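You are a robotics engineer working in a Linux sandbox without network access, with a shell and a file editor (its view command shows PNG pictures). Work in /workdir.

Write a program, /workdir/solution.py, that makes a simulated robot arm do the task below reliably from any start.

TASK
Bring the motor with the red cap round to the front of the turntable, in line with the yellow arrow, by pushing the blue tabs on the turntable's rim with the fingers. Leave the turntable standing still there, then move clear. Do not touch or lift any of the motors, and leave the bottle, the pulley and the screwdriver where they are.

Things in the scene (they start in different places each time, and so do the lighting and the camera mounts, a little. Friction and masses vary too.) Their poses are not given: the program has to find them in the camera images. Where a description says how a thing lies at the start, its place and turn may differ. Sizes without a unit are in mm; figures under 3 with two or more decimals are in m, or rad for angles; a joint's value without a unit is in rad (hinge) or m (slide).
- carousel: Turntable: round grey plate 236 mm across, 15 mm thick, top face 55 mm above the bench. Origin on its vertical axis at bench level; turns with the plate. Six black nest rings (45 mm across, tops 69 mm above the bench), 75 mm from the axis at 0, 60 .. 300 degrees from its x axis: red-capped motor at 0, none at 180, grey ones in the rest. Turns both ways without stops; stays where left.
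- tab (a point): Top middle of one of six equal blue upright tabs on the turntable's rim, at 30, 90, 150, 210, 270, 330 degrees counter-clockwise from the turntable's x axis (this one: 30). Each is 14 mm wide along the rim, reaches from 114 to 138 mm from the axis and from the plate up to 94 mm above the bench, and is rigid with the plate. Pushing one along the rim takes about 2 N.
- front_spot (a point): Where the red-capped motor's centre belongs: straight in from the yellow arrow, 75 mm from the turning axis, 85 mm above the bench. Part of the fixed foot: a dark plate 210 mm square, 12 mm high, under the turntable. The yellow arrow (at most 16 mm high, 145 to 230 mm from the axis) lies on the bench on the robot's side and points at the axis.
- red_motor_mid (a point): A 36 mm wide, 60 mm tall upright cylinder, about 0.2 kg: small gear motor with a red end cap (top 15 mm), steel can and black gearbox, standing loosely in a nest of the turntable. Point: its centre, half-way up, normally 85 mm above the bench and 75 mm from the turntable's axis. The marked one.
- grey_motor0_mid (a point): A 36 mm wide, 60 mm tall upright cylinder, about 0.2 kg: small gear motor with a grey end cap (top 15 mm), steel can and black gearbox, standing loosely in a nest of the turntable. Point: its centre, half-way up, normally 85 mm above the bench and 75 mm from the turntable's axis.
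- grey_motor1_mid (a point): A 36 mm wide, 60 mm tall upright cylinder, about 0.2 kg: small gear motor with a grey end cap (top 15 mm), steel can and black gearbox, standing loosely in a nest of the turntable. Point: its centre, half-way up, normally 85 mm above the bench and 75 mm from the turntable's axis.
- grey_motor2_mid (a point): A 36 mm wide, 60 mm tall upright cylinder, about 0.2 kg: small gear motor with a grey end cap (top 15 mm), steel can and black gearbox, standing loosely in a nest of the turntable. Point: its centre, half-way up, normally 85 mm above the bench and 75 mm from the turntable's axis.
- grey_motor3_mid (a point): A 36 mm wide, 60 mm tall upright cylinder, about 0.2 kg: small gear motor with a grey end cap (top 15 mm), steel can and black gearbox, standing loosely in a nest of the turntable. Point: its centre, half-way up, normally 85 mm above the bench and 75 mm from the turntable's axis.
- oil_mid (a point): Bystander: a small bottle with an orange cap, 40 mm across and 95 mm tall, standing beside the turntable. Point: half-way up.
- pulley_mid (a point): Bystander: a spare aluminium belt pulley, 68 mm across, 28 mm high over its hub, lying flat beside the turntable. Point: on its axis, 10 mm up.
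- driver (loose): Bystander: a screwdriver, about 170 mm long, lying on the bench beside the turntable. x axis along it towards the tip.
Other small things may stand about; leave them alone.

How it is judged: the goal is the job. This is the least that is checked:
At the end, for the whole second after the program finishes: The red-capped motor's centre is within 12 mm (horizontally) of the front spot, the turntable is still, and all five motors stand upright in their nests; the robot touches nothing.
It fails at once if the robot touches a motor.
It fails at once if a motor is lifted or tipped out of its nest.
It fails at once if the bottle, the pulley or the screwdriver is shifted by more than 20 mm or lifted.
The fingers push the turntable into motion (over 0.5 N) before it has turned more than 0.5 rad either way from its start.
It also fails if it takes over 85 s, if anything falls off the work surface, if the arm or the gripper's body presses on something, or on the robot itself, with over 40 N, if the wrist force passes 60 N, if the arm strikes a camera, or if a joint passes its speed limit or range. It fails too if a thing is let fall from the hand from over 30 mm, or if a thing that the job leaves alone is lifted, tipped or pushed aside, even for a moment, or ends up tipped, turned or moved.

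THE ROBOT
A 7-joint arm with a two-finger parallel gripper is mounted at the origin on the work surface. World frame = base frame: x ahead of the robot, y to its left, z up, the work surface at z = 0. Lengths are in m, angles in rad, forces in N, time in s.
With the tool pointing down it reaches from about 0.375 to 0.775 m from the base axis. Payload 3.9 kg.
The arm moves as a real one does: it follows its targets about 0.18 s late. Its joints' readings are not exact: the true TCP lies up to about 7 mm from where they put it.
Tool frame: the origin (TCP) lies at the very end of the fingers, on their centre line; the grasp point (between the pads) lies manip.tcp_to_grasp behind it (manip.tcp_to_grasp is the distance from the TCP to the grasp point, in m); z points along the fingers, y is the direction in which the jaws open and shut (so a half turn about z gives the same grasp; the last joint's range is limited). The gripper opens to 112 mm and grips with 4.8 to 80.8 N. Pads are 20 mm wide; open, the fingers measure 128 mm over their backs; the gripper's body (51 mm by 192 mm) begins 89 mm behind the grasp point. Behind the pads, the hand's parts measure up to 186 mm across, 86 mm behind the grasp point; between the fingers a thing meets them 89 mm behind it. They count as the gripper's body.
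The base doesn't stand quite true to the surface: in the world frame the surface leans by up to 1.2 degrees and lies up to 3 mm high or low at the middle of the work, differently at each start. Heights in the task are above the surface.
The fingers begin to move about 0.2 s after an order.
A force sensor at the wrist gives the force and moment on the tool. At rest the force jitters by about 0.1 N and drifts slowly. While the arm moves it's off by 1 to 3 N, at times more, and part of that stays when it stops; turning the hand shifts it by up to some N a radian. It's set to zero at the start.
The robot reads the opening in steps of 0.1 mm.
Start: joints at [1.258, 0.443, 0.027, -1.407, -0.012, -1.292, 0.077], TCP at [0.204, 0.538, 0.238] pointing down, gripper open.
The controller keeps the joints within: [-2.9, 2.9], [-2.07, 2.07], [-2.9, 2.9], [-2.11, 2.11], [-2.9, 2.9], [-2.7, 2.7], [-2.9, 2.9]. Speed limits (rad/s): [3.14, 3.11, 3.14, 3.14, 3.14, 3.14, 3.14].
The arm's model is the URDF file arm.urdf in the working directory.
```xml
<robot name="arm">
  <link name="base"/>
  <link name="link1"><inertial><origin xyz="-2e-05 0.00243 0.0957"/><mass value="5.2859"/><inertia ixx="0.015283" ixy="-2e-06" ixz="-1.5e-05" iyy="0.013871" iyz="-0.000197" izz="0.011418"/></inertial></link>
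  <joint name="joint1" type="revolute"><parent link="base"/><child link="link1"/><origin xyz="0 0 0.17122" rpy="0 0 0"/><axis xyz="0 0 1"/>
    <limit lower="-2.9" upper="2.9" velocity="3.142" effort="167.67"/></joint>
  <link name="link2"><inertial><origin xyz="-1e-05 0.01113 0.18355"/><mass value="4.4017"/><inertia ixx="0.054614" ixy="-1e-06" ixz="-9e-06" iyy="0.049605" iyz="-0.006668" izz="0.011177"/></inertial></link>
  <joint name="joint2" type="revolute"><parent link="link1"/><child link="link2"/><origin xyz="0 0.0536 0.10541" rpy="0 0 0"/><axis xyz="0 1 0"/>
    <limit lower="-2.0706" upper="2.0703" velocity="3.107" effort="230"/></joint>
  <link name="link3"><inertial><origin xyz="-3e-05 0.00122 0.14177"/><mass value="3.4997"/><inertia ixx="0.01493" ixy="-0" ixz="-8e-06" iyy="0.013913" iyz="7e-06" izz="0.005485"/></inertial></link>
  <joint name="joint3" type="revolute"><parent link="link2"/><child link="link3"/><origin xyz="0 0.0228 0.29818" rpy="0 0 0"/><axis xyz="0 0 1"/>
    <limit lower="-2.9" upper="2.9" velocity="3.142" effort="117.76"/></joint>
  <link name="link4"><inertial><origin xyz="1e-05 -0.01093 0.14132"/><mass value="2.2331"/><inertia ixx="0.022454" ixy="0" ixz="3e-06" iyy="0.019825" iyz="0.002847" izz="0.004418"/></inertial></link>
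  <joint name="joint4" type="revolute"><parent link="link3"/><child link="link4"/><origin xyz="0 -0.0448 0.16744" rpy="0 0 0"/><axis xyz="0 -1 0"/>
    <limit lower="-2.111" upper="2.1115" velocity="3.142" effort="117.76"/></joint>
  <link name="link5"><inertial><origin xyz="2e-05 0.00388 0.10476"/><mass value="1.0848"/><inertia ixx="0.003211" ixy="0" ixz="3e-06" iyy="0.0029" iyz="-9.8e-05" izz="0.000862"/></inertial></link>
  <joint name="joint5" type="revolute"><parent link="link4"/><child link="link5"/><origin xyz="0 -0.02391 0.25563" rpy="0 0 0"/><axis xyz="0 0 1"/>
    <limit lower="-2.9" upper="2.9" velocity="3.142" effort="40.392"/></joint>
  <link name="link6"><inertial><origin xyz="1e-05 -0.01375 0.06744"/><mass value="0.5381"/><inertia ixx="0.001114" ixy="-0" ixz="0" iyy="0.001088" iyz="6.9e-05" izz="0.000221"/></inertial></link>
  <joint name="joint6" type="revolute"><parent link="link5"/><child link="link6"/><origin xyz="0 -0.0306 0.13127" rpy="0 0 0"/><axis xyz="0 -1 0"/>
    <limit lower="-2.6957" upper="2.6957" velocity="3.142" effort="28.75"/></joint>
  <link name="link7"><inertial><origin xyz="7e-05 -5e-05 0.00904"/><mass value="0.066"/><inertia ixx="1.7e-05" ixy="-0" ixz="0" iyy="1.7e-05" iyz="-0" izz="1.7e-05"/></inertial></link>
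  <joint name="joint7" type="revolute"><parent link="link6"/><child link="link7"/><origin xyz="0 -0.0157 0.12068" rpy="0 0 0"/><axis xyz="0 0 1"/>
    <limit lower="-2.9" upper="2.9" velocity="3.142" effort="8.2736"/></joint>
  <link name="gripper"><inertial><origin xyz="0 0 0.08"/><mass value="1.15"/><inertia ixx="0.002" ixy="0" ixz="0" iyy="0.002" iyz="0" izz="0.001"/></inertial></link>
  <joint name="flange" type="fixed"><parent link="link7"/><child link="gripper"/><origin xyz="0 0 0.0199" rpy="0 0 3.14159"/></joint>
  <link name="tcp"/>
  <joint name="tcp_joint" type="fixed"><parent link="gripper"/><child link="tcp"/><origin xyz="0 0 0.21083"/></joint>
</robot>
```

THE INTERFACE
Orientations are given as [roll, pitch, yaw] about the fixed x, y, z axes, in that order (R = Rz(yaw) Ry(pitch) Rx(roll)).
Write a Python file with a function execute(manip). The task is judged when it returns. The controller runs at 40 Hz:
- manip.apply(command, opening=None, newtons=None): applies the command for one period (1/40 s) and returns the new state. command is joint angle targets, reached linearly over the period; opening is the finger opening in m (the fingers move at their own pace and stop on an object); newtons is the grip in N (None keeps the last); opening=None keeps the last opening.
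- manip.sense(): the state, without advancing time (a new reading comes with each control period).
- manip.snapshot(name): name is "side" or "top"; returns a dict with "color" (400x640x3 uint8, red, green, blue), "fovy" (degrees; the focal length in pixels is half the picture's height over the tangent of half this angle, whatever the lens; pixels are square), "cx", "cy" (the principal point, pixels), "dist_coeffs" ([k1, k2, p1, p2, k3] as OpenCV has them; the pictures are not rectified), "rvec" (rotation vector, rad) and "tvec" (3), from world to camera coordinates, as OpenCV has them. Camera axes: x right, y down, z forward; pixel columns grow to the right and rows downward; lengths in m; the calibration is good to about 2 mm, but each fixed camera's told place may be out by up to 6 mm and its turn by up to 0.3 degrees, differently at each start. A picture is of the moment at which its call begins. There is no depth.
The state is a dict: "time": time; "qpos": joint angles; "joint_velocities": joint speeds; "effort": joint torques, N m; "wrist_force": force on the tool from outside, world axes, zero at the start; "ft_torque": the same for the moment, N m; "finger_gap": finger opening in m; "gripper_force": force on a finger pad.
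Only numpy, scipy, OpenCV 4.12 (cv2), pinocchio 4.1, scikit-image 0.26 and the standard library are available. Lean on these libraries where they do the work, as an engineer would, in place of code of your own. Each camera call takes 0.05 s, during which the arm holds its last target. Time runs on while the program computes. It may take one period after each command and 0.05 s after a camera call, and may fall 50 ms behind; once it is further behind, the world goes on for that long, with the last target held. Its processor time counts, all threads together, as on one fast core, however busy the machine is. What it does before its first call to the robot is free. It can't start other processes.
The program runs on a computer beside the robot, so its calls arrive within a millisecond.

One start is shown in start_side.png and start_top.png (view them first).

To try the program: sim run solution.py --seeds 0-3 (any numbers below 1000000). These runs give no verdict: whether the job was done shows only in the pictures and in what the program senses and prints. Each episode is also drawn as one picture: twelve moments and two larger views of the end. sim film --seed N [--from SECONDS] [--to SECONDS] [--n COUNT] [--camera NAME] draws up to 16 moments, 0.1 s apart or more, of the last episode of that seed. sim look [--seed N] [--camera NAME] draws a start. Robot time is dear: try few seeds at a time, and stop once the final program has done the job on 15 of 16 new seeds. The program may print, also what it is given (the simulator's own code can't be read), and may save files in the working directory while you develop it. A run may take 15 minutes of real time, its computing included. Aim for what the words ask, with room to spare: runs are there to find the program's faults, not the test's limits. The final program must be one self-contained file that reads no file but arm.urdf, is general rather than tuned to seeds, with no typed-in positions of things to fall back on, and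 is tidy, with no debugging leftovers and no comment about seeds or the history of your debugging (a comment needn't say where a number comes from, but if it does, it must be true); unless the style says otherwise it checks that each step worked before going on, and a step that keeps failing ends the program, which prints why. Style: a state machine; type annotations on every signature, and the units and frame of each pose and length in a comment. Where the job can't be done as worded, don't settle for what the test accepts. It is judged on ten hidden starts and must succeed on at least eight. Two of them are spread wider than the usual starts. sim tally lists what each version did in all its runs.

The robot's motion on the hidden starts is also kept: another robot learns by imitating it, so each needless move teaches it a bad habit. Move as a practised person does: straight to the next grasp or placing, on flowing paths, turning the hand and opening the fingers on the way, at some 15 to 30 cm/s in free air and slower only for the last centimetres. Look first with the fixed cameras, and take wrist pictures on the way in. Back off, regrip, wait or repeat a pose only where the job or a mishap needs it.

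View /workdir/start_side.png

View /workdir/start_top.png

```bash
cd /workdir; ls -la; sim --help; sim run --help; sim look --help; sim film --help; nproc; python -V
```

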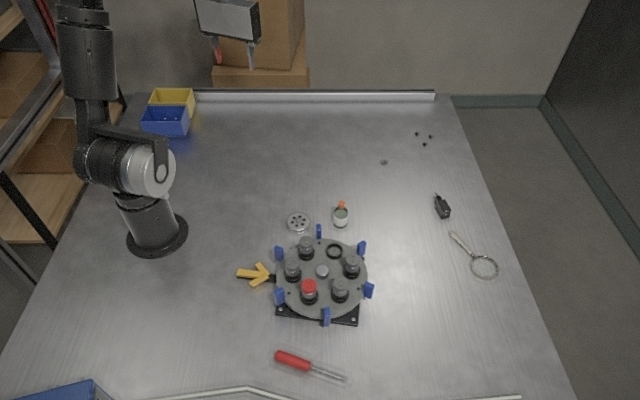

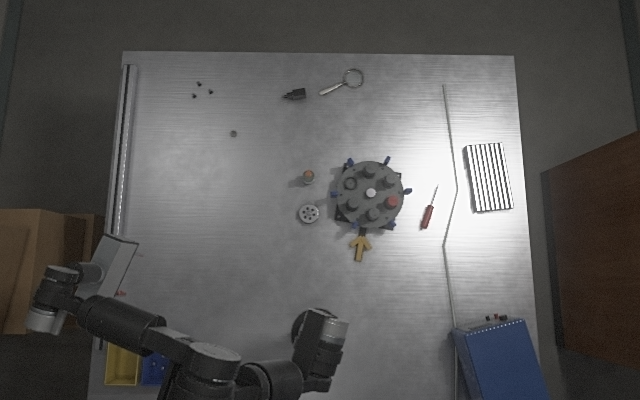

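```text
total 664
drwxr-xr-x  3 agent agent   4096 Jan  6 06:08 .
drwxr-xr-x 23 root  root    4096 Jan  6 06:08 ..
-rw-r--r--  1 agent agent   3468 Jan  1  1970 arm.urdf
drwxr-xr-x  2 agent agent   4096 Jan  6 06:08 pics
-rw-r--r--  1 agent agent 340213 Jan  1  1970 start_side.png
-rw-r--r--  1 agent agent 318051 Jan  1  1970 start_top.png
usage: sim [-h] {run,look,film,tally} ...

positional arguments:
  {run,look,film,tally}

options:
  -h, --help            show this help message and exit
usage: sim run [-h] [--seeds SEEDS] [--film] program

positional arguments:
  program

options:
  -h, --help     show this help message and exit
  --seeds SEEDS
  --film
usage: sim look [-h] [--seed SEED] [--camera CAMERA]

options:
  -h, --help       show this help message and exit
  --seed SEED
  --camera CAMERA
usage: sim film [-h] [--seed SEED] [--from START] [--to STOP] [--n N]
                [--camera CAMERA]

options:
  -h, --help       show this help message and exit
  --seed SEED
  --from START
  --to STOP
  --n N
  --camera CAMERA
4
Python 3.13.15
```

```bash
cd /workdir; cat arm.urdf | head -5; for s in 1 2; do sim look --seed $s; done; ls pics
mkdir -p data
cat > grab.py <<'E'
import pickle, time, os, numpy as np
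def execute(manip):
    d={'s':manip.sense()}
    for n in ('side','top'):
        d[n]=manip.snapshot(n)
    for n in ('side','top'):
        d[n+'2']=manip.snapshot(n)
    k=len(os.listdir('data'))
    pickle.dump(d,open(f'data/g{k}.pkl','wb'))
    print(k,manip.tcp_to_grasp,[a for a in dir(manip) if not a.startswith('_')],d['s'])
    for n in ('side','top'): print({a:b for a,b in d[n].items() if a!='color'})
E
sim run grab.py --seeds 0-1; ls data pics; sim tally
```

```text
<robot name="arm">
  <link name="base"/>
  <link name="link1"><inertial><origin xyz="-2e-05 0.00243 0.0957"/><mass value="5.2859"/><inertia ixx="0.015283" ixy="-2e-06" ixz="-1.5e-05" iyy="0.013871" iyz="-0.000197" izz="0.011418"/></inertial></link>
  <joint name="joint1" type="revolute"><parent link="base"/><child link="link1"/><origin xyz="0 0 0.17122" rpy="0 0 0"/><axis xyz="0 0 1"/>
    <limit lower="-2.9" upper="2.9" velocity="3.142" effort="167.67"/></joint>
picture: /workdir/pics/look_1.png
picture: /workdir/pics/look_2.png
look_1.png
look_2.png
seed 0: ran (1.5 s)
  peaks (forces smoothed over 0.04 s; joint_speed as a share of its limit): {'wrist_N': 0.02, 'joint_speed': 0.0}
  printed:
    1 0.0115 ['PlanningError', 'apply', 'sense', 'snapshot', 'tcp_to_grasp'] {'time': 0.0, 'qpos': array([ 1.25789907,  0.44353209,  0.02749363, -1.40802347, -0.0121005 ,
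           -1.29159901,  0.07700638]), 'joint_velocities': array([-0.0007067 , -0.00029242, -0.00084125,  0.00015994,  0.00055692,
            0.00087074,  0.00014486]), 'effort': array([ -0.12794992, -33.2264097 ,  -1.53074306,  12.93364764,
            -0.72302238,  -0.03934326,   0.05133148]), 'wrist_force': array([0., 0., 0.]), 'ft_torque': array([-0.00183341, -0.00118592, -0.00275774]), 'gripper_force': 0.0, 'finger_gap': 0.112064}
    {'fovy': 51.73328678170721, 'cx': 325.0327691885665, 'cy': 206.15470977104692, 'dist_coeffs': array([0.03393073, 0.        , 0.        , 0.        , 0.        ]), 'rvec': array([ 2.3905728 , -0.05329437,  0.02662455]), 'tvec': array([-0.48949737,  0.06794414,  1.18595183])}
    {'fovy': 50.71811447200796, 'cx': 312.87859969831646, 'cy': 192.36091832245089, 'dist_coeffs': array([-0.00867885,  0.        ,  0.        ,  0.        ,  0.        ]), 'rvec': array([ 2.0839961 , -2.13462905,  0.20367482]), 'tvec': array([0.00357025, 0.49564684, 1.37873101])}
seed 1: ran (1.5 s)
  peaks (forces smoothed over 0.04 s; joint_speed as a share of its limit): {'wrist_N': 0.17, 'joint_speed': 0.0}
  printed:
    0 0.0115 ['PlanningError', 'apply', 'sense', 'snapshot', 'tcp_to_grasp'] {'time': 0.0, 'qpos': array([ 1.25792018,  0.44352464,  0.02749469, -1.40802276, -0.01209432,
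           -1.29159886,  0.07699826]), 'joint_velocities': array([-0.00048593, -0.00010543,  0.00068004,  0.00033777,  0.00023826,
            0.00048806,  0.0004918 ]), 'effort': array([-6.04708647e-01, -3.25883428e+01, -1.62728995e+00,  1.79045099e+01,
           -7.10576563e-01,  2.88455097e-02,  5.04735099e-02]), 'wrist_force': array([0., 0., 0.]), 'ft_torque': array([ 0.00272136, -0.00622635,  0.00184213]), 'gripper_force': 0.0, 'finger_gap': 0.112064}
    {'fovy': 51.73328678170721, 'cx': 325.0327691885665, 'cy': 206.15470977104692, 'dist_coeffs': array([0.03393073, 0.        , 0.        , 0.        , 0.        ]), 'rvec': array([ 2.41294383, -0.10373568, -0.01040157]), 'tvec': array([-0.48414609,  0.09557001,  1.19214503])}
    {'fovy': 50.71811447200796, 'cx': 312.87859969831646, 'cy': 192.36091832245089, 'dist_coeffs': array([-0.00867885,  0.        ,  0.        ,  0.        ,  0.        ]), 'rvec': array([ 2.07733705, -2.15763604,  0.20140956]), 'tvec': array([0.02719109, 0.49206768, 1.40470844])}
2 run
data:
g0.pkl
g1.pkl

pics:
look_1.png
look_2.png
version 1, grab.py: 2 runs, on seeds 0-1; peak wrist force 0 N, highest fall 0 mm, largest shift of a thing to be left alone 0 mm
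The program as it stands hasn't run.
```

View /workdir/pics/look_1.png

View /workdir/pics/look_2.png

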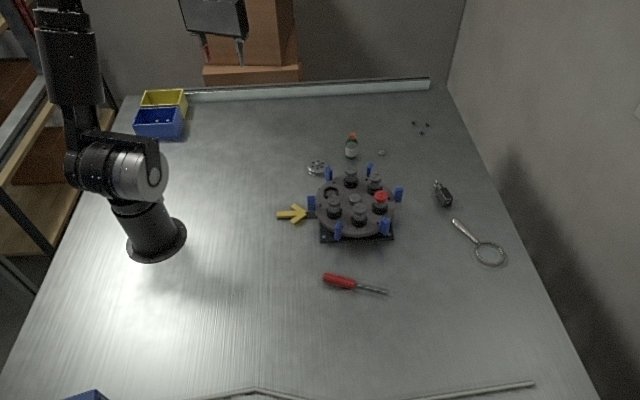

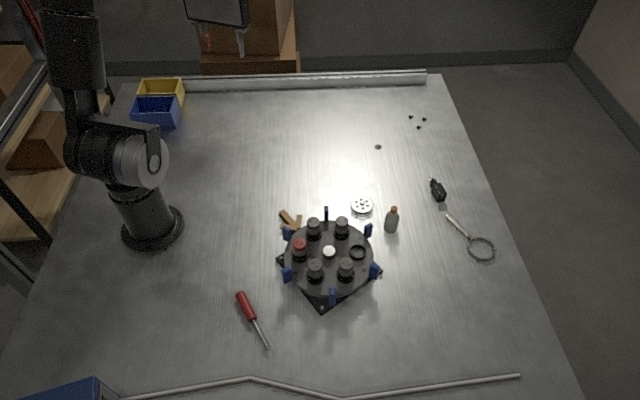

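```bash
cd /workdir; cat > grab.py <<'E'
import pickle, os, numpy as np
def execute(manip):
    d={'s':manip.sense()}
    for n in ('side','top'):
        d[n]=manip.snapshot(n)
    for n in ('side','top'):
        d[n+'2']=manip.snapshot(n)
    k=int(abs(d['side']['tvec'][0])*1e7)
    pickle.dump(d,open(f'data/h{k}.pkl','wb'))
    print(k)
E
sim run grab.py --seeds 2-15 > log; python - <<'E'
import re,os
t=open('log').read()
os.rename('data/g1.pkl','data/s0.pkl');os.rename('data/g0.pkl','data/s1.pkl')
for s,k in re.findall(r'seed (\d+):.*?printed:\s+(\d+)',t,re.S): os.rename(f'data/h{k}.pkl',f'data/s{s}.pkl')
import pickle,cv2,numpy as np
for n in ('side','top'):
    ims=[]
    for s in range(16):
        d=pickle.load(open(f'data/s{s}.pkl','rb'))[n]
        K=np.array([[200/np.tan(np.radians(d['fovy']/2)),0,d['cx']],[0,200/np.tan(np.radians(d['fovy']/2)),d['cy']],[0,0,1]])
        u=cv2.projectPoints(np.array([[.55,0,.03]]),d['rvec'],d['tvec'],K,d['dist_coeffs'])[0].ravel().astype(int)
        if s==0: print(n,-cv2.Rodrigues(d['rvec'])[0].T@d['tvec'])
        ims.append(cv2.resize(d['color'][u[1]-100:u[1]+100,u[0]-120:u[0]+120,::-1],None,fx=2,fy=2,interpolation=cv2.INTER_CUBIC))
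    cv2.imwrite(f'm_{n}.png',np.vstack([np.hstack(ims[i*4:i*4+4]) for i in range(4)]))
E
```

View /workdir/m_side.png

View /workdir/m_top.png

```text
side [ 0.45019895 -0.78082797  0.91560604]
top [ 0.20675703 -0.0203761   1.45031516]
```

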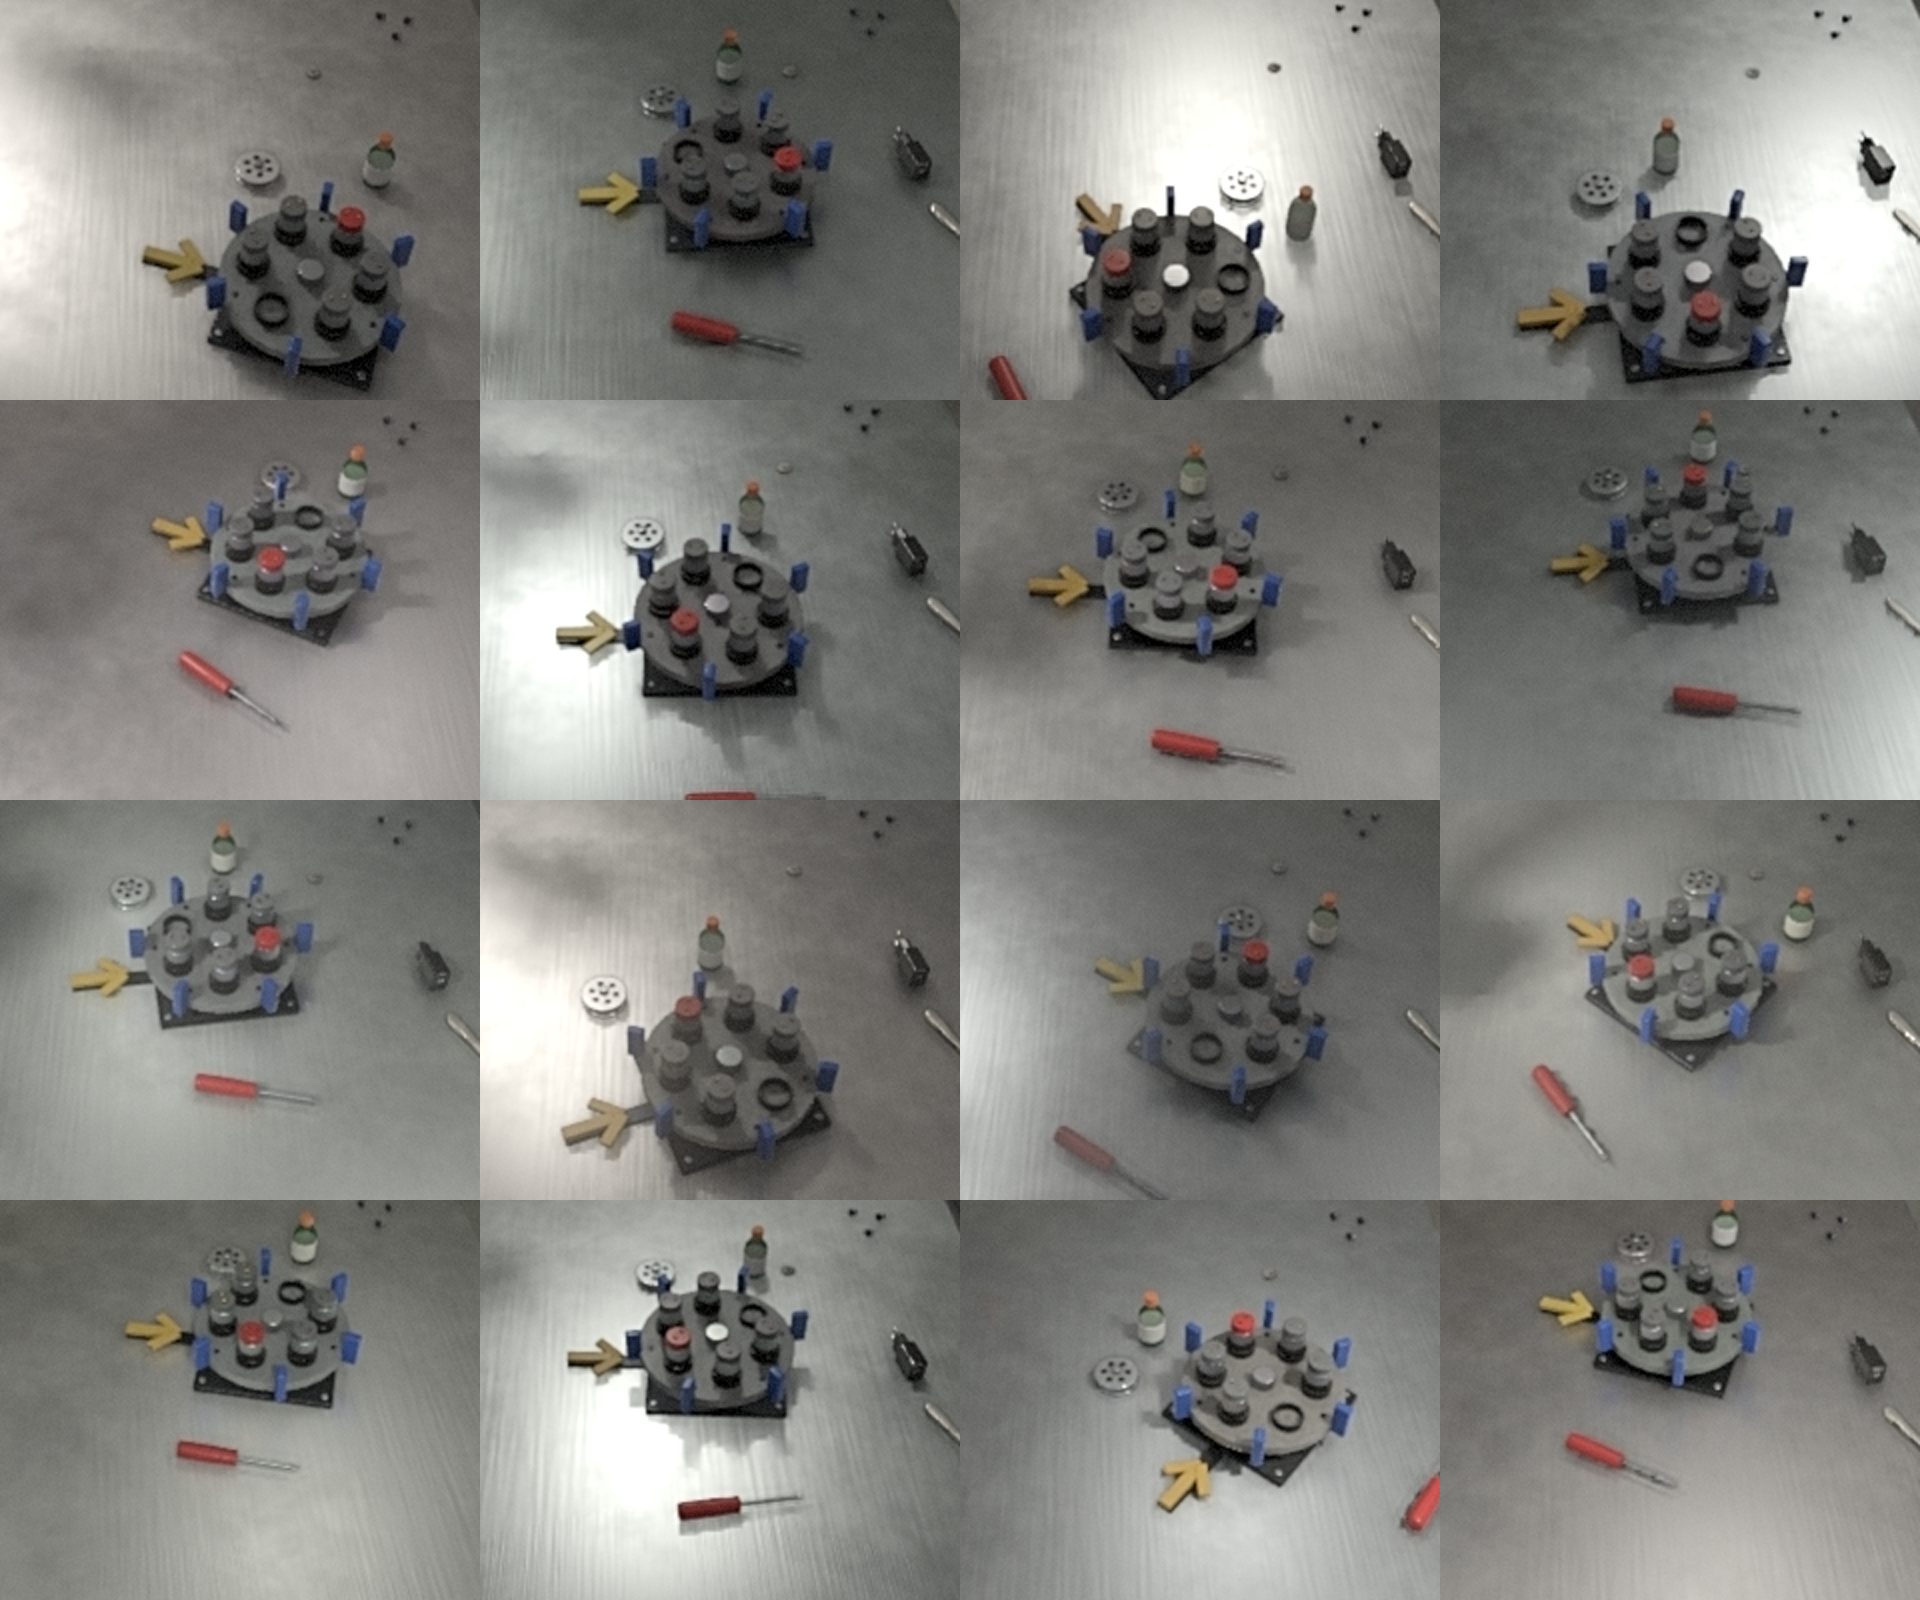

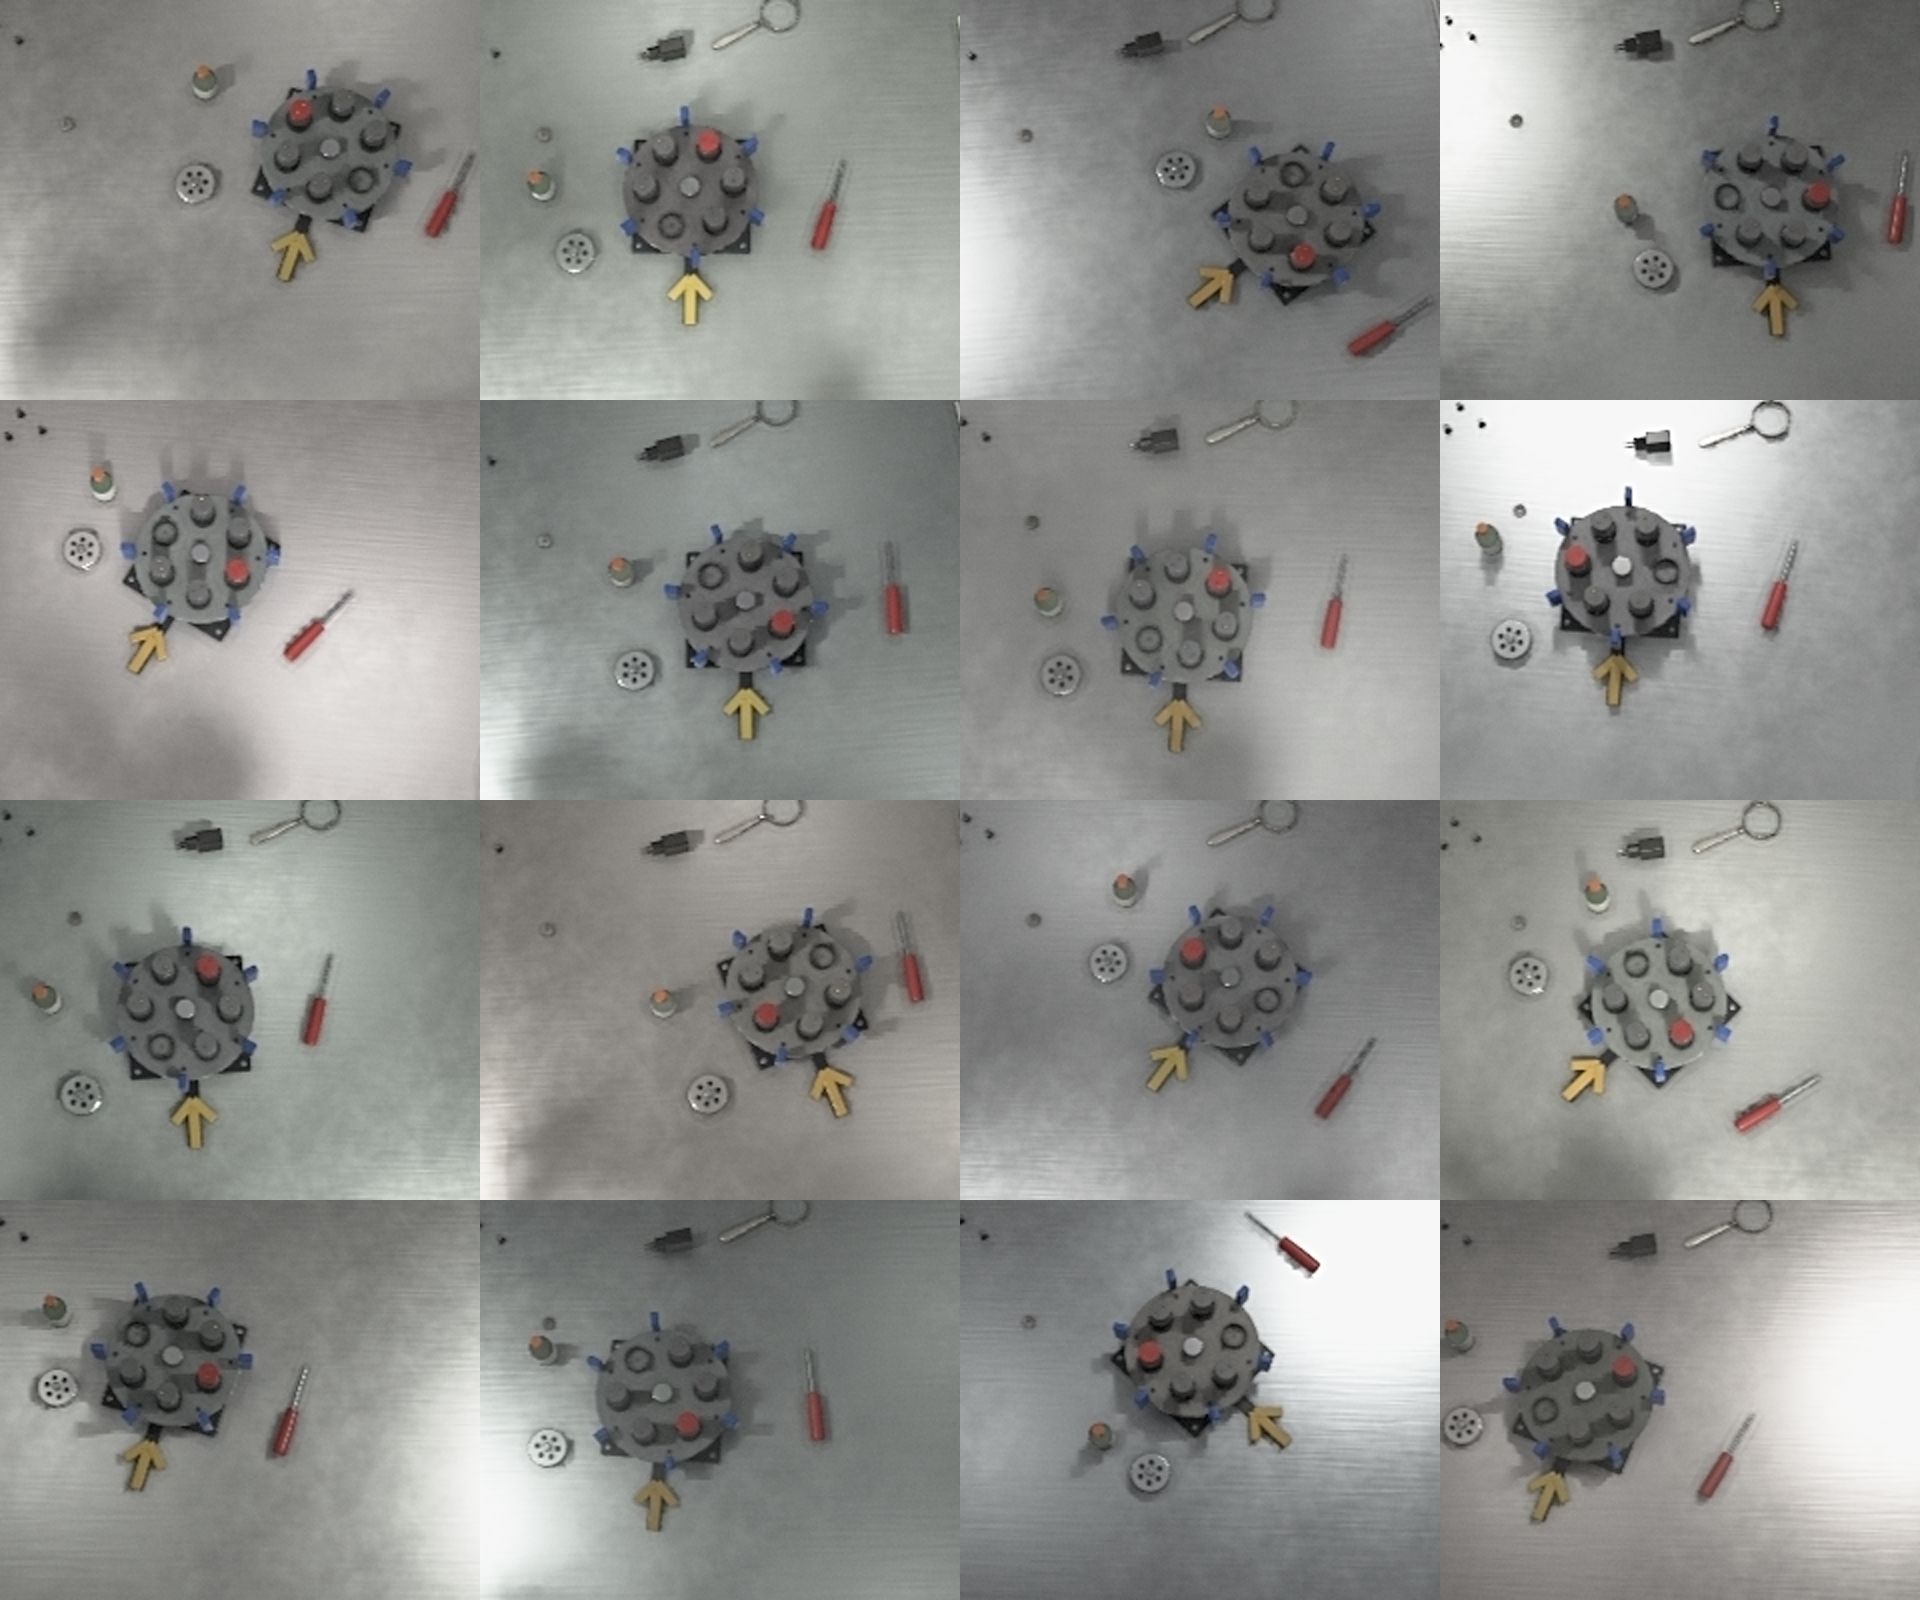

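```bash
cd /workdir; cat > t1.py <<'E'
import pickle,cv2,numpy as np
rows=[]
for s in (2,9,13,7):
    r=[]
    for n in ('side','top'):
        d=pickle.load(open(f'data/s{s}.pkl','rb'))[n]
        im=d['color'].astype(np.float32); R,G,B=cv2.split(im); S=(R+G+B)/3+20
        e=np.dstack([(B-np.maximum(R,G))/S,(np.minimum(R,G)-B)/S,(R-np.maximum(G,B))/S-np.maximum(G-B,0)/S*1.5])
        r.append(np.clip(e*400,0,255).astype(np.uint8))
    rows.append(np.hstack(r))
cv2.imwrite('a.png',np.vstack(rows))
g=[cv2.resize(pickle.load(open(f'data/s{s}.pkl','rb'))['side']['color'][0:90,170:290,::-1],None,fx=6,fy=6,interpolation=cv2.INTER_CUBIC) for s in (4,6,11,8)]
cv2.imwrite('b.png',np.vstack([np.hstack(g[:2]),np.hstack(g[2:])]))
E
python t1.py
```

View /workdir/a.png

View /workdir/b.png

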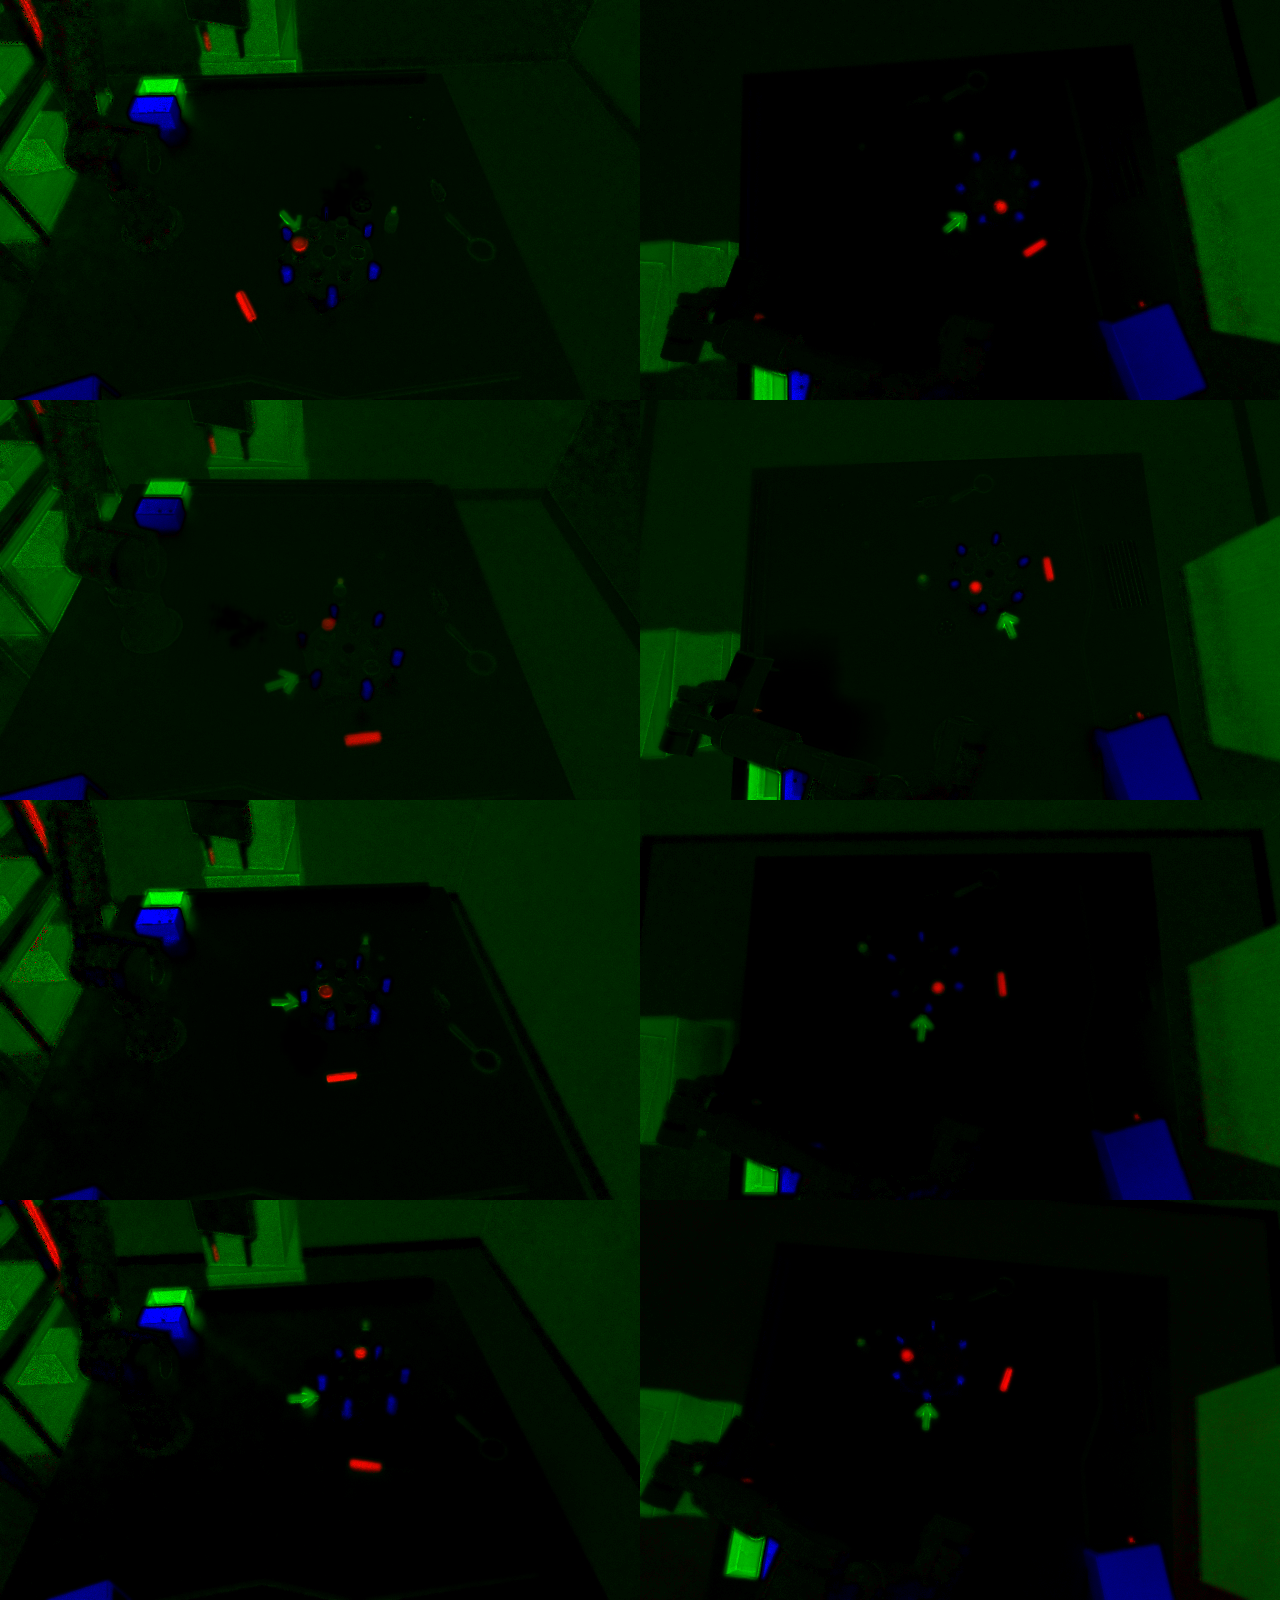

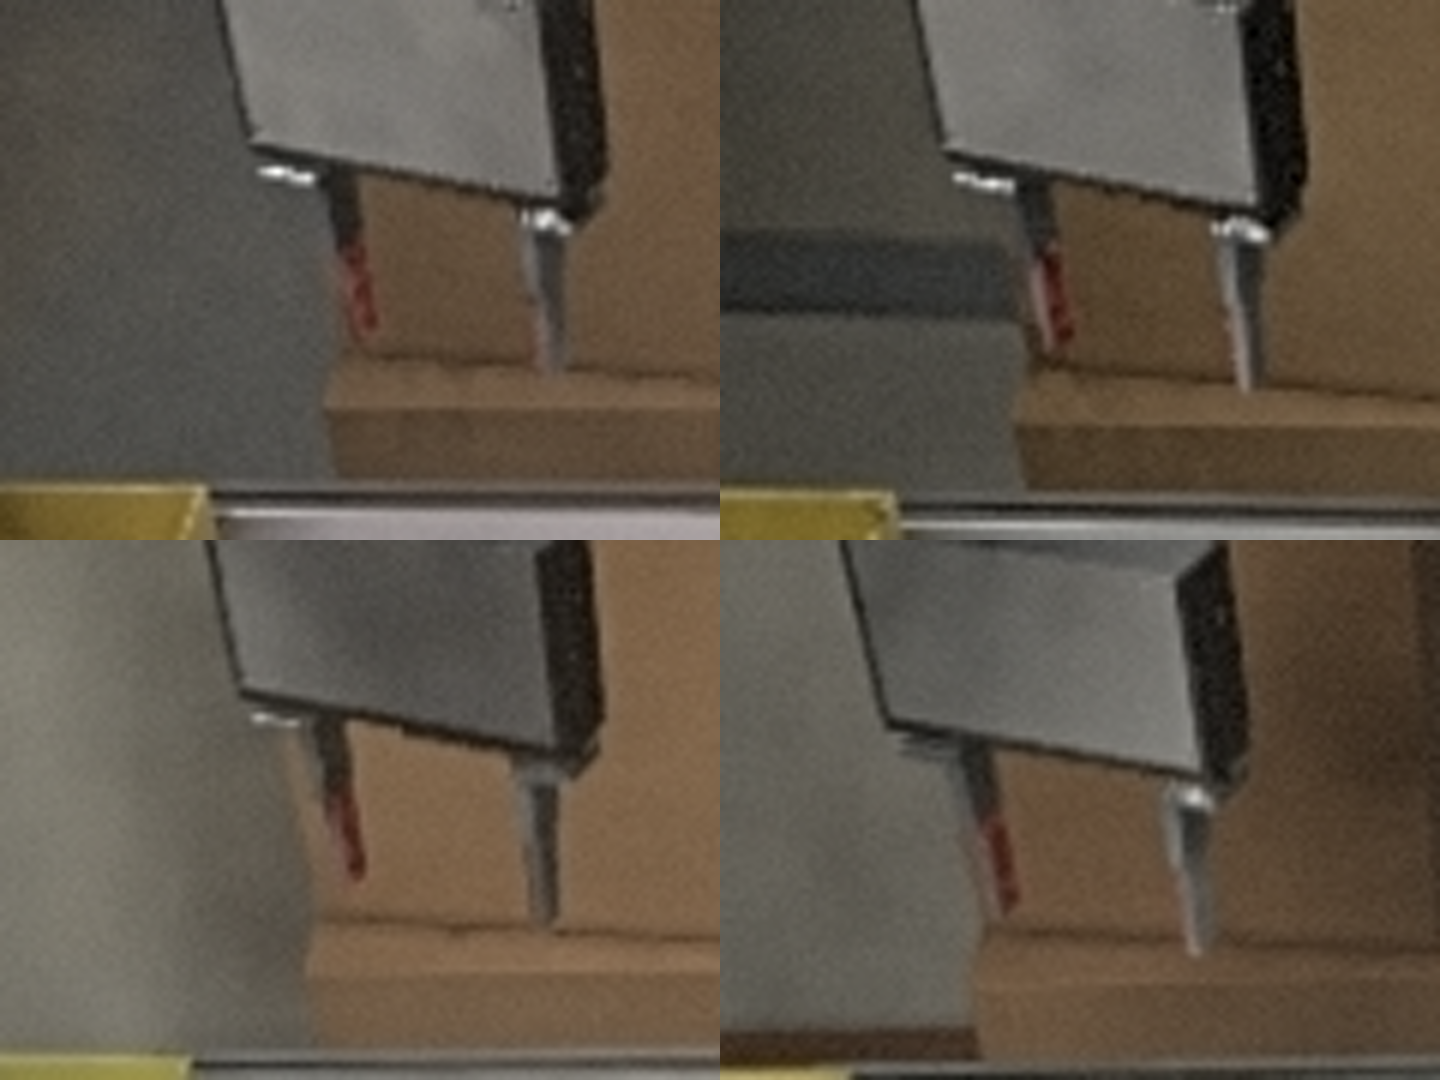

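```bash
cd /workdir; cat > vis.py <<'E'
from __future__ import annotations

from dataclasses import dataclass
from enum import Enum, auto
from typing import Any, Callable

import cv2
import numpy as np
import pinocchio as pin
from scipy.interpolate import CubicSpline
from scipy.optimize import least_squares

Array = np.ndarray
cv2.setNumThreads(1)

# The turntable: lengths in m, radii from its axis, heights above the bench.
TAB_BEARINGS = np.radians(30.0 + 60.0 * np.arange(6))  # rad, from the red motor
TAB_RADIUS = 0.126
TAB_MID_HEIGHT = 0.077
TAB_WIDTH = 0.014
NEST_RADIUS = 0.075
CAP_HEIGHT = 0.111
ARROW_RADII = (0.145, 0.230)
ARROW_HEIGHT = 0.013

# Vision.
CAMERAS = ("top", "side")
MIN_CHROMA = 6.0       # grey levels; fainter colour counts as noise
MATCH_GATE = 0.022     # m, furthest a blob may lie from the feature it is taken for
FIT_SCALE = 0.003      # m, misfit beyond which a blob loses weight


class StepFailed(Exception):
    """A step could not be done; the message says why."""


def wrap(angle: float | Array) -> float | Array:
    """The same angle in [-pi, pi), rad."""
    return (angle + np.pi) % (2.0 * np.pi) - np.pi


def unit(bearing: float | Array) -> Array:
    """World xy unit vector(s) for bearing(s) in rad about world z."""
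    return np.stack([np.cos(bearing), np.sin(bearing)], axis=-1)


def bearing_of(offset: Array) -> float | Array:
    """Bearing(s) in rad about world z of world xy offset(s)."""
    return np.arctan2(offset[..., 1], offset[..., 0])


class View:
    """One picture, with its colour maps and its calibration."""

    def __init__(self, shot: dict[str, Any]) -> None:
        image = shot["color"]
        focal = 0.5 * image.shape[0] / np.tan(np.radians(shot["fovy"]) / 2.0)  # pixels
        self.matrix = np.array([[focal, 0.0, shot["cx"]], [0.0, focal, shot["cy"]], [0.0, 0.0, 1.0]])
        self.distortion = np.asarray(shot["dist_coeffs"], float)
        self.rotation = cv2.Rodrigues(np.asarray(shot["rvec"], float))[0]  # world to camera
        self.position = -self.rotation.T @ np.ravel(shot["tvec"])          # m, world

        # The grey bench fills the middle of the picture and gives the light's colour.
        rows, cols = image.shape[:2]
        middle = image[rows // 4:3 * rows // 4:4, cols // 4:3 * cols // 4:4].reshape(-1, 3).astype(np.float32)
        middle = middle[(middle.min(axis=1) > 30) & (middle.max(axis=1) < 235)]
        light = np.median(middle / middle.mean(axis=1, keepdims=True), axis=0)
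        channels = cv2.split(image)
        unclipped = cv2.min(cv2.min(channels[0], channels[1]), channels[2]) < 200
        red, green, blue = (c.astype(np.float32) * unclipped / k for c, k in zip(channels, light))
        self.blue = blue - np.maximum(red, green)
        self.red = red - green - 1.5 * np.abs(green - blue)
        self.yellow = np.minimum(red, green) - blue - 0.5 * np.maximum(green - red, 0.0)

    def on_plane(self, pixels: Array, height: float) -> Array:
        """World xy (m) where the rays through pixels (n x 2) meet z = height (m)."""
        if len(pixels) == 0:
            return np.empty((0, 2))
        ideal = cv2.undistortPoints(pixels.reshape(-1, 1, 2).astype(float), self.matrix, self.distortion)
        rays = np.column_stack([ideal.reshape(-1, 2), np.ones(len(pixels))]) @ self.rotation
        return self.position[:2] + rays[:, :2] * ((height - self.position[2]) / rays[:, 2:])

    def blobs(self, chroma: Array, height: float) -> Array:
        """World xy (m, n x 2) of the small blobs of a colour map, taken to lie at z = height (m)."""
        smooth = cv2.GaussianBlur(chroma, (0, 0), 1.0)
        excess = smooth - np.maximum(0.45 * cv2.dilate(smooth, np.ones((15, 15), np.uint8)), 0.6 * MIN_CHROMA)
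        count, labels, boxes, _ = cv2.connectedComponentsWithStats((excess > 0).astype(np.uint8))
        centres = []
        for label in range(1, count):
            left, top, width, tall, area = boxes[label]
            if area < 8 or max(width, tall) > 28:
                continue
            window = np.s_[top:top + tall, left:left + width]
            inside = labels[window] == label
            if smooth[window][inside].max() < MIN_CHROMA:
                continue
            moments = cv2.moments(excess[window] * inside)
            centres.append([left + moments["m10"] / moments["m00"], top + moments["m01"] / moments["m00"]])
        return self.on_plane(np.array(centres), height)

    def marks(self) -> Marks:
        """Everything in the picture that may be a tab or the red cap."""
        return Marks(self.blobs(self.blue, TAB_MID_HEIGHT), self.blobs(self.red, CAP_HEIGHT))

    def arrow_bearing(self, centre: Array) -> float | None:
        """Bearing (rad, world) of the arrow from the axis at centre (m, world xy); None if not seen whole."""
        rows, cols = np.nonzero(self.yellow > MIN_CHROMA)
        offsets = self.on_plane(np.column_stack([cols, rows]), ARROW_HEIGHT) - centre
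        radii, bearings = np.linalg.norm(offsets, axis=1), bearing_of(offsets)
        ring = (radii > ARROW_RADII[0] - 0.015) & (radii < ARROW_RADII[1] + 0.010) & (offsets @ centre < 0)
        if not ring.any():
            return None
        offsets, bearings, weights = offsets[ring], bearings[ring], self.yellow[rows, cols][ring]
        trials = np.radians(np.arange(0.0, 360.0, 3.0))
        votes = (np.abs(wrap(bearings - trials[:, None])) < 0.15) @ weights
        near = np.abs(wrap(bearings - trials[np.argmax(votes)])) < 0.4
        offsets, weights = offsets[near], weights[near]
        weights = np.clip(weights / np.percentile(weights, 90) - 0.35, 0.0, 0.4)
        bearing = float(bearing_of(weights @ offsets))
        along = offsets[weights > 0] @ unit(bearing)  # m from the axis
        return bearing if np.ptp(along) > 0.75 * (ARROW_RADII[1] - ARROW_RADII[0]) else None


@dataclass
class Marks:
    """Candidate features from one picture: world xy, m, n x 2."""
    tabs: Array
    caps: Array


def features(pose: Array) -> Array:
    """World xy (m) of the six tabs and then the cap, for pose = [axis x, axis y (m), red bearing (rad)]."""
    return pose[:2] + np.vstack([TAB_RADIUS * unit(pose[2] + TAB_BEARINGS), NEST_RADIUS * unit(pose[2])])


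def match(marks: Marks, pose: Array) -> tuple[Array, Array, Array]:
    """Pair features with their nearest blobs: feature indices, blob xy (m, world) and misfits (m)."""
    blobs = np.vstack([marks.tabs, marks.caps])
    if len(blobs) == 0:
        return np.empty(0, int), blobs, np.empty(0)
    gaps = np.linalg.norm(features(pose)[:, None] - blobs, axis=2)
    gaps[:6, len(marks.tabs):] = np.inf
    gaps[6, :len(marks.tabs)] = np.inf
    seen = np.flatnonzero(gaps.min(axis=1) < MATCH_GATE)
    return seen, blobs[gaps.argmin(axis=1)[seen]], gaps.min(axis=1)[seen]


def find_turntable(marks: Marks) -> Array | None:
    """Pose [axis x, axis y (m), red bearing (rad)], world, that explains the cap and most tabs; None if none does."""
    best, best_score = None, 0.0
    for cap in marks.caps:
        for tab in marks.tabs:
            for spoke in TAB_BEARINGS:
                chord = TAB_RADIUS * unit(spoke) - [NEST_RADIUS, 0.0]  # m, cap to tab, turntable frame
                if abs(np.linalg.norm(tab - cap) - np.linalg.norm(chord)) > 0.012:
                    continue
                bearing = bearing_of(tab - cap) - bearing_of(chord)
                pose = np.append(cap - NEST_RADIUS * unit(bearing), bearing)
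                score = np.sum(1.0 - (match(marks, pose)[2] / MATCH_GATE) ** 2)
                if score > best_score:
                    best, best_score = pose, score
    if best is None:
        return None
    seen, blobs, _ = match(marks, best)
    pose = least_squares(lambda p: (features(p)[seen] - blobs).ravel(), best, loss="cauchy", f_scale=FIT_SCALE).x
    seen, _, misfits = match(marks, pose)
    return pose if 6 in seen and np.sum(misfits < 3.0 * FIT_SCALE) >= 5 else None
E
cat > t2.py <<'E'
import pickle,time
from vis import *
np.set_printoptions(precision=1,suppress=True,linewidth=200)
for s in range(16):
    d=pickle.load(open(f'data/s{s}.pkl','rb'))
    o=[]
    for n in ('top','side','top2','side2'):
        t=time.process_time()
        v=View(d[n]); m=v.marks(); t1=time.process_time()-t; p=find_turntable(m)
        if p is None: print(s,n,'none');continue
        a=v.arrow_bearing(p[:2])
        o.append((p,a))
        if n[-1]!='2':print(s,n.ljust(5),p[:2]*1e3,'red %.1f'%np.degrees(wrap(p[2])),'arrow',a and round(np.degrees(a),1),'turn',a and round(np.degrees(wrap(a-p[2])),1),match(m,p)[2]*1e3,len(m.tabs),len(m.caps),'%.0f %.0f ms'%(t1*1e3,(time.process_time()-t)*1e3))
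    print('      diff',(o[0][0]-o[1][0])[:2]*1e3,np.degrees(wrap(o[0][0][2]-o[1][0][2])).round(1),'rep',np.degrees([wrap(o[0][0][2]-o[2][0][2]),wrap(o[0][1]-o[2][1])]))
E
python t2.py
```

```text
0 top   [ 629.6 -153.3] red 42.6 arrow 158.4 turn 115.8 [0.1 1.2 0.9 0.7 0.7 0.5 1. ] 6 4 16 27 ms
0 side  [ 622.8 -153.6] red 42.5 arrow 158.9 turn 116.4 [9.4 2.  1.  0.9 1.5 1.5 2.4] 7 3 8 16 ms
      diff [6.8 0.3] 0.0 rep [-0.  0.]
1 top   [569.5  54.5] red -27.4 arrow 177.7 turn -154.9 [0.1 0.6 1.  2.  1.4 1.  1.3] 7 6 8 18 ms
1 side  [574.1  36.1] red -27.8 arrow 176.6 turn -155.5 [1.4 5.8 0.8 2.1 0.6 1.2 0.3] 6 3 7 14 ms
      diff [-4.6 18.4] 0.4 rep [-0.  0.]
2 top   [ 503.8 -158.5] red 179.1 arrow 123.6 turn -55.5 [0.4 0.3 0.6 0.9 1.4 0.7 1.6] 7 4 6 15 ms
2 side  [ 501.4 -158.5] red 179.6 arrow 122.3 turn -57.3 [2.2 1.8 1.3 0.9 9.9 1.3 2.2] 6 3 7 14 ms
      diff [2.4 0.1] -0.4 rep [ 0. -0.]
3 top   [ 552.8 -153.2] red -90.9 arrow -176.0 turn -85.1 [0.8 2.  0.5 1.1 0.2 0.3 2.4] 6 5 7 15 ms
3 side  [ 551.2 -152.1] red -91.1 arrow -174.9 turn -83.8 [0.9 2.7 4.3 6.3 2.2 0.9 0.8] 7 3 7 20 ms
      diff [ 1.6 -1.2] 0.2 rep [-0.  0.]
4 top   [620.9  76.3] red -118.1 arrow 152.8 turn -89.0 [0.7 0.6 1.2 1.6 1.1 0.8 0.7] 6 5 7 17 ms
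4 side  [621.3  75.4] red -117.9 arrow 152.4 turn -89.8 [1.8 0.8 9.  6.5 1.1 1.6 1.9] 6 5 6 18 ms
      diff [-0.5  0.9] -0.3 rep [-0.  0.]
5 top   [539.9 -39.5] red -132.3 arrow 175.0 turn -52.7 [0.5 1.2 0.7 0.3 0.5 1.2 1.1] 7 5 7 16 ms
5 side  [540.2 -41.1] red -131.9 arrow 175.0 turn -53.1 [ 3.4  1.7  6.7 16.9  8.   2.   0.2] 8 3 6 22 ms
      diff [-0.3  1.5] -0.4 rep [ 0. -0.]
6 top   [523.8  28.6] red -50.6 arrow 177.0 turn -132.4 [0.5 1.6 0.8 0.3 0.6 0.6 0.7] 8 5 7 20 ms
6 side  [527.4  35. ] red -51.2 arrow 176.1 turn -132.7 [1.4 9.2 4.4 2.6 3.5 3.5 1.4] 6 4 6 19 ms
      diff [-3.6 -6.4] 0.6 rep [ 0. -0.]
7 top   [594.5 105.9] red 91.3 arrow -178.7 turn 90.1 [0.3 0.5 0.8 0.7 1.9 0.8 1.2] 6 5 6 15 ms
7 side  [590.6 113.9] red 91.3 arrow -177.8 turn 91.0 [14.2  2.   8.   4.7  2.8 14.8  1.4] 8 3 7 16 ms
      diff [ 3.9 -8. ] 0.0 rep [-0. -0.]
8 top   [526.4  96.5] red -29.7 arrow -174.1 turn -144.4 [0.6 0.7 0.5 0.6 0.6 0.4 0.6] 7 6 7 17 ms
8 side  [522.9  87.3] red -29.5 arrow -175.0 turn -145.5 [0.1 6.7 1.6 2.1 2.  2.4 1.5] 8 4 6 15 ms
      diff [3.5 9.2] -0.2 rep [0. 0.]
9 top   [ 563.9 -125.8] red 136.2 arrow -160.4 turn 63.4 [0.4 0.1 0.1 0.7 1.4 0.6 0.5] 6 5 7 15 ms
9 side  [ 553.  -121.7] red 135.8 arrow -159.3 turn 64.9 [1.  0.9 2.8 3.4 1.8 2.6 4.6] 6 4 5 14 ms
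      diff [10.9 -4.2] 0.3 rep [-0. -0.]
10 top   [586.8 -48.4] red 60.4 arrow 144.9 turn 84.4 [0.6 1.3 0.4 0.6 0.6 0.2 0.9] 8 5 8 17 ms
10 side  [585.8 -38.8] red 60.3 arrow 145.4 turn 85.2 [10.9  4.7  3.7  4.6  1.1  2.7  0.3] 6 4 6 19 ms
      diff [ 1.  -9.6] 0.2 rep [0. 0.]
11 top   [542.5  41.1] red -145.8 arrow 137.5 turn -76.7 [0.8 0.3 0.7 0.2 1.1 0.4 0.8] 7 5 5 15 ms
11 side  [550.6  42.3] red -145.8 arrow 138.2 turn -76.0 [4.8 4.8 2.6 6.1 4.7 4.2 0.4] 7 4 5 16 ms
      diff [-8.1 -1.2] -0.0 rep [ 0. -0.]
12 top   [620.6 120.5] red -123.6 arrow 164.1 turn -72.3 [0.8 1.  1.5 0.3 0.8 1.  1.9] 6 5 6 15 ms
12 side  [610.5 118.7] red -123.0 arrow 164.5 turn -72.5 [2.6 1.3 5.7 2.5 1.3 2.7 2.8] 9 4 6 23 ms
      diff [10.1  1.8] -0.6 rep [ 0. -0.]
13 top   [561.  100.9] red -144.1 arrow 175.2 turn -40.7 [0.4 0.2 1.3 0.8 0.3 0.4 1.7] 8 5 7 17 ms
13 side  [549.9  93.6] red -144.2 arrow 173.0 turn -42.8 [ 1.7  2.5  1.9 15.3 16.7  2.2  5.1] 7 3 8 19 ms
      diff [11.1  7.2] 0.1 rep [0. 0.]
14 top   [639.   18.5] red 108.5 arrow -132.4 turn 119.0 [0.9 0.8 0.9 1.5 2.8 0.9 2.1] 6 5 7 17 ms
14 side  [637.4   7.2] red 108.5 arrow -132.5 turn 119.0 [1.9 4.2 2.7 2.8 0.4 4.8 1. ] 7 5 6 23 ms
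      diff [ 1.6 11.3] 0.0 rep [0. 0.]
15 top   [559.1 165.8] red -64.0 arrow 158.9 turn -137.1 [1.2 2.8 1.2 0.8 1.1 0.2 2.3] 6 5 7 16 ms
15 side  [557.  158.2] red -64.5 arrow 158.1 turn -137.4 [2.3 1.5 7.8 2.2 6.1 7.3 0.5] 9 4 6 19 ms
      diff [2.1 7.7] 0.5 rep [ 0. -0.]
```

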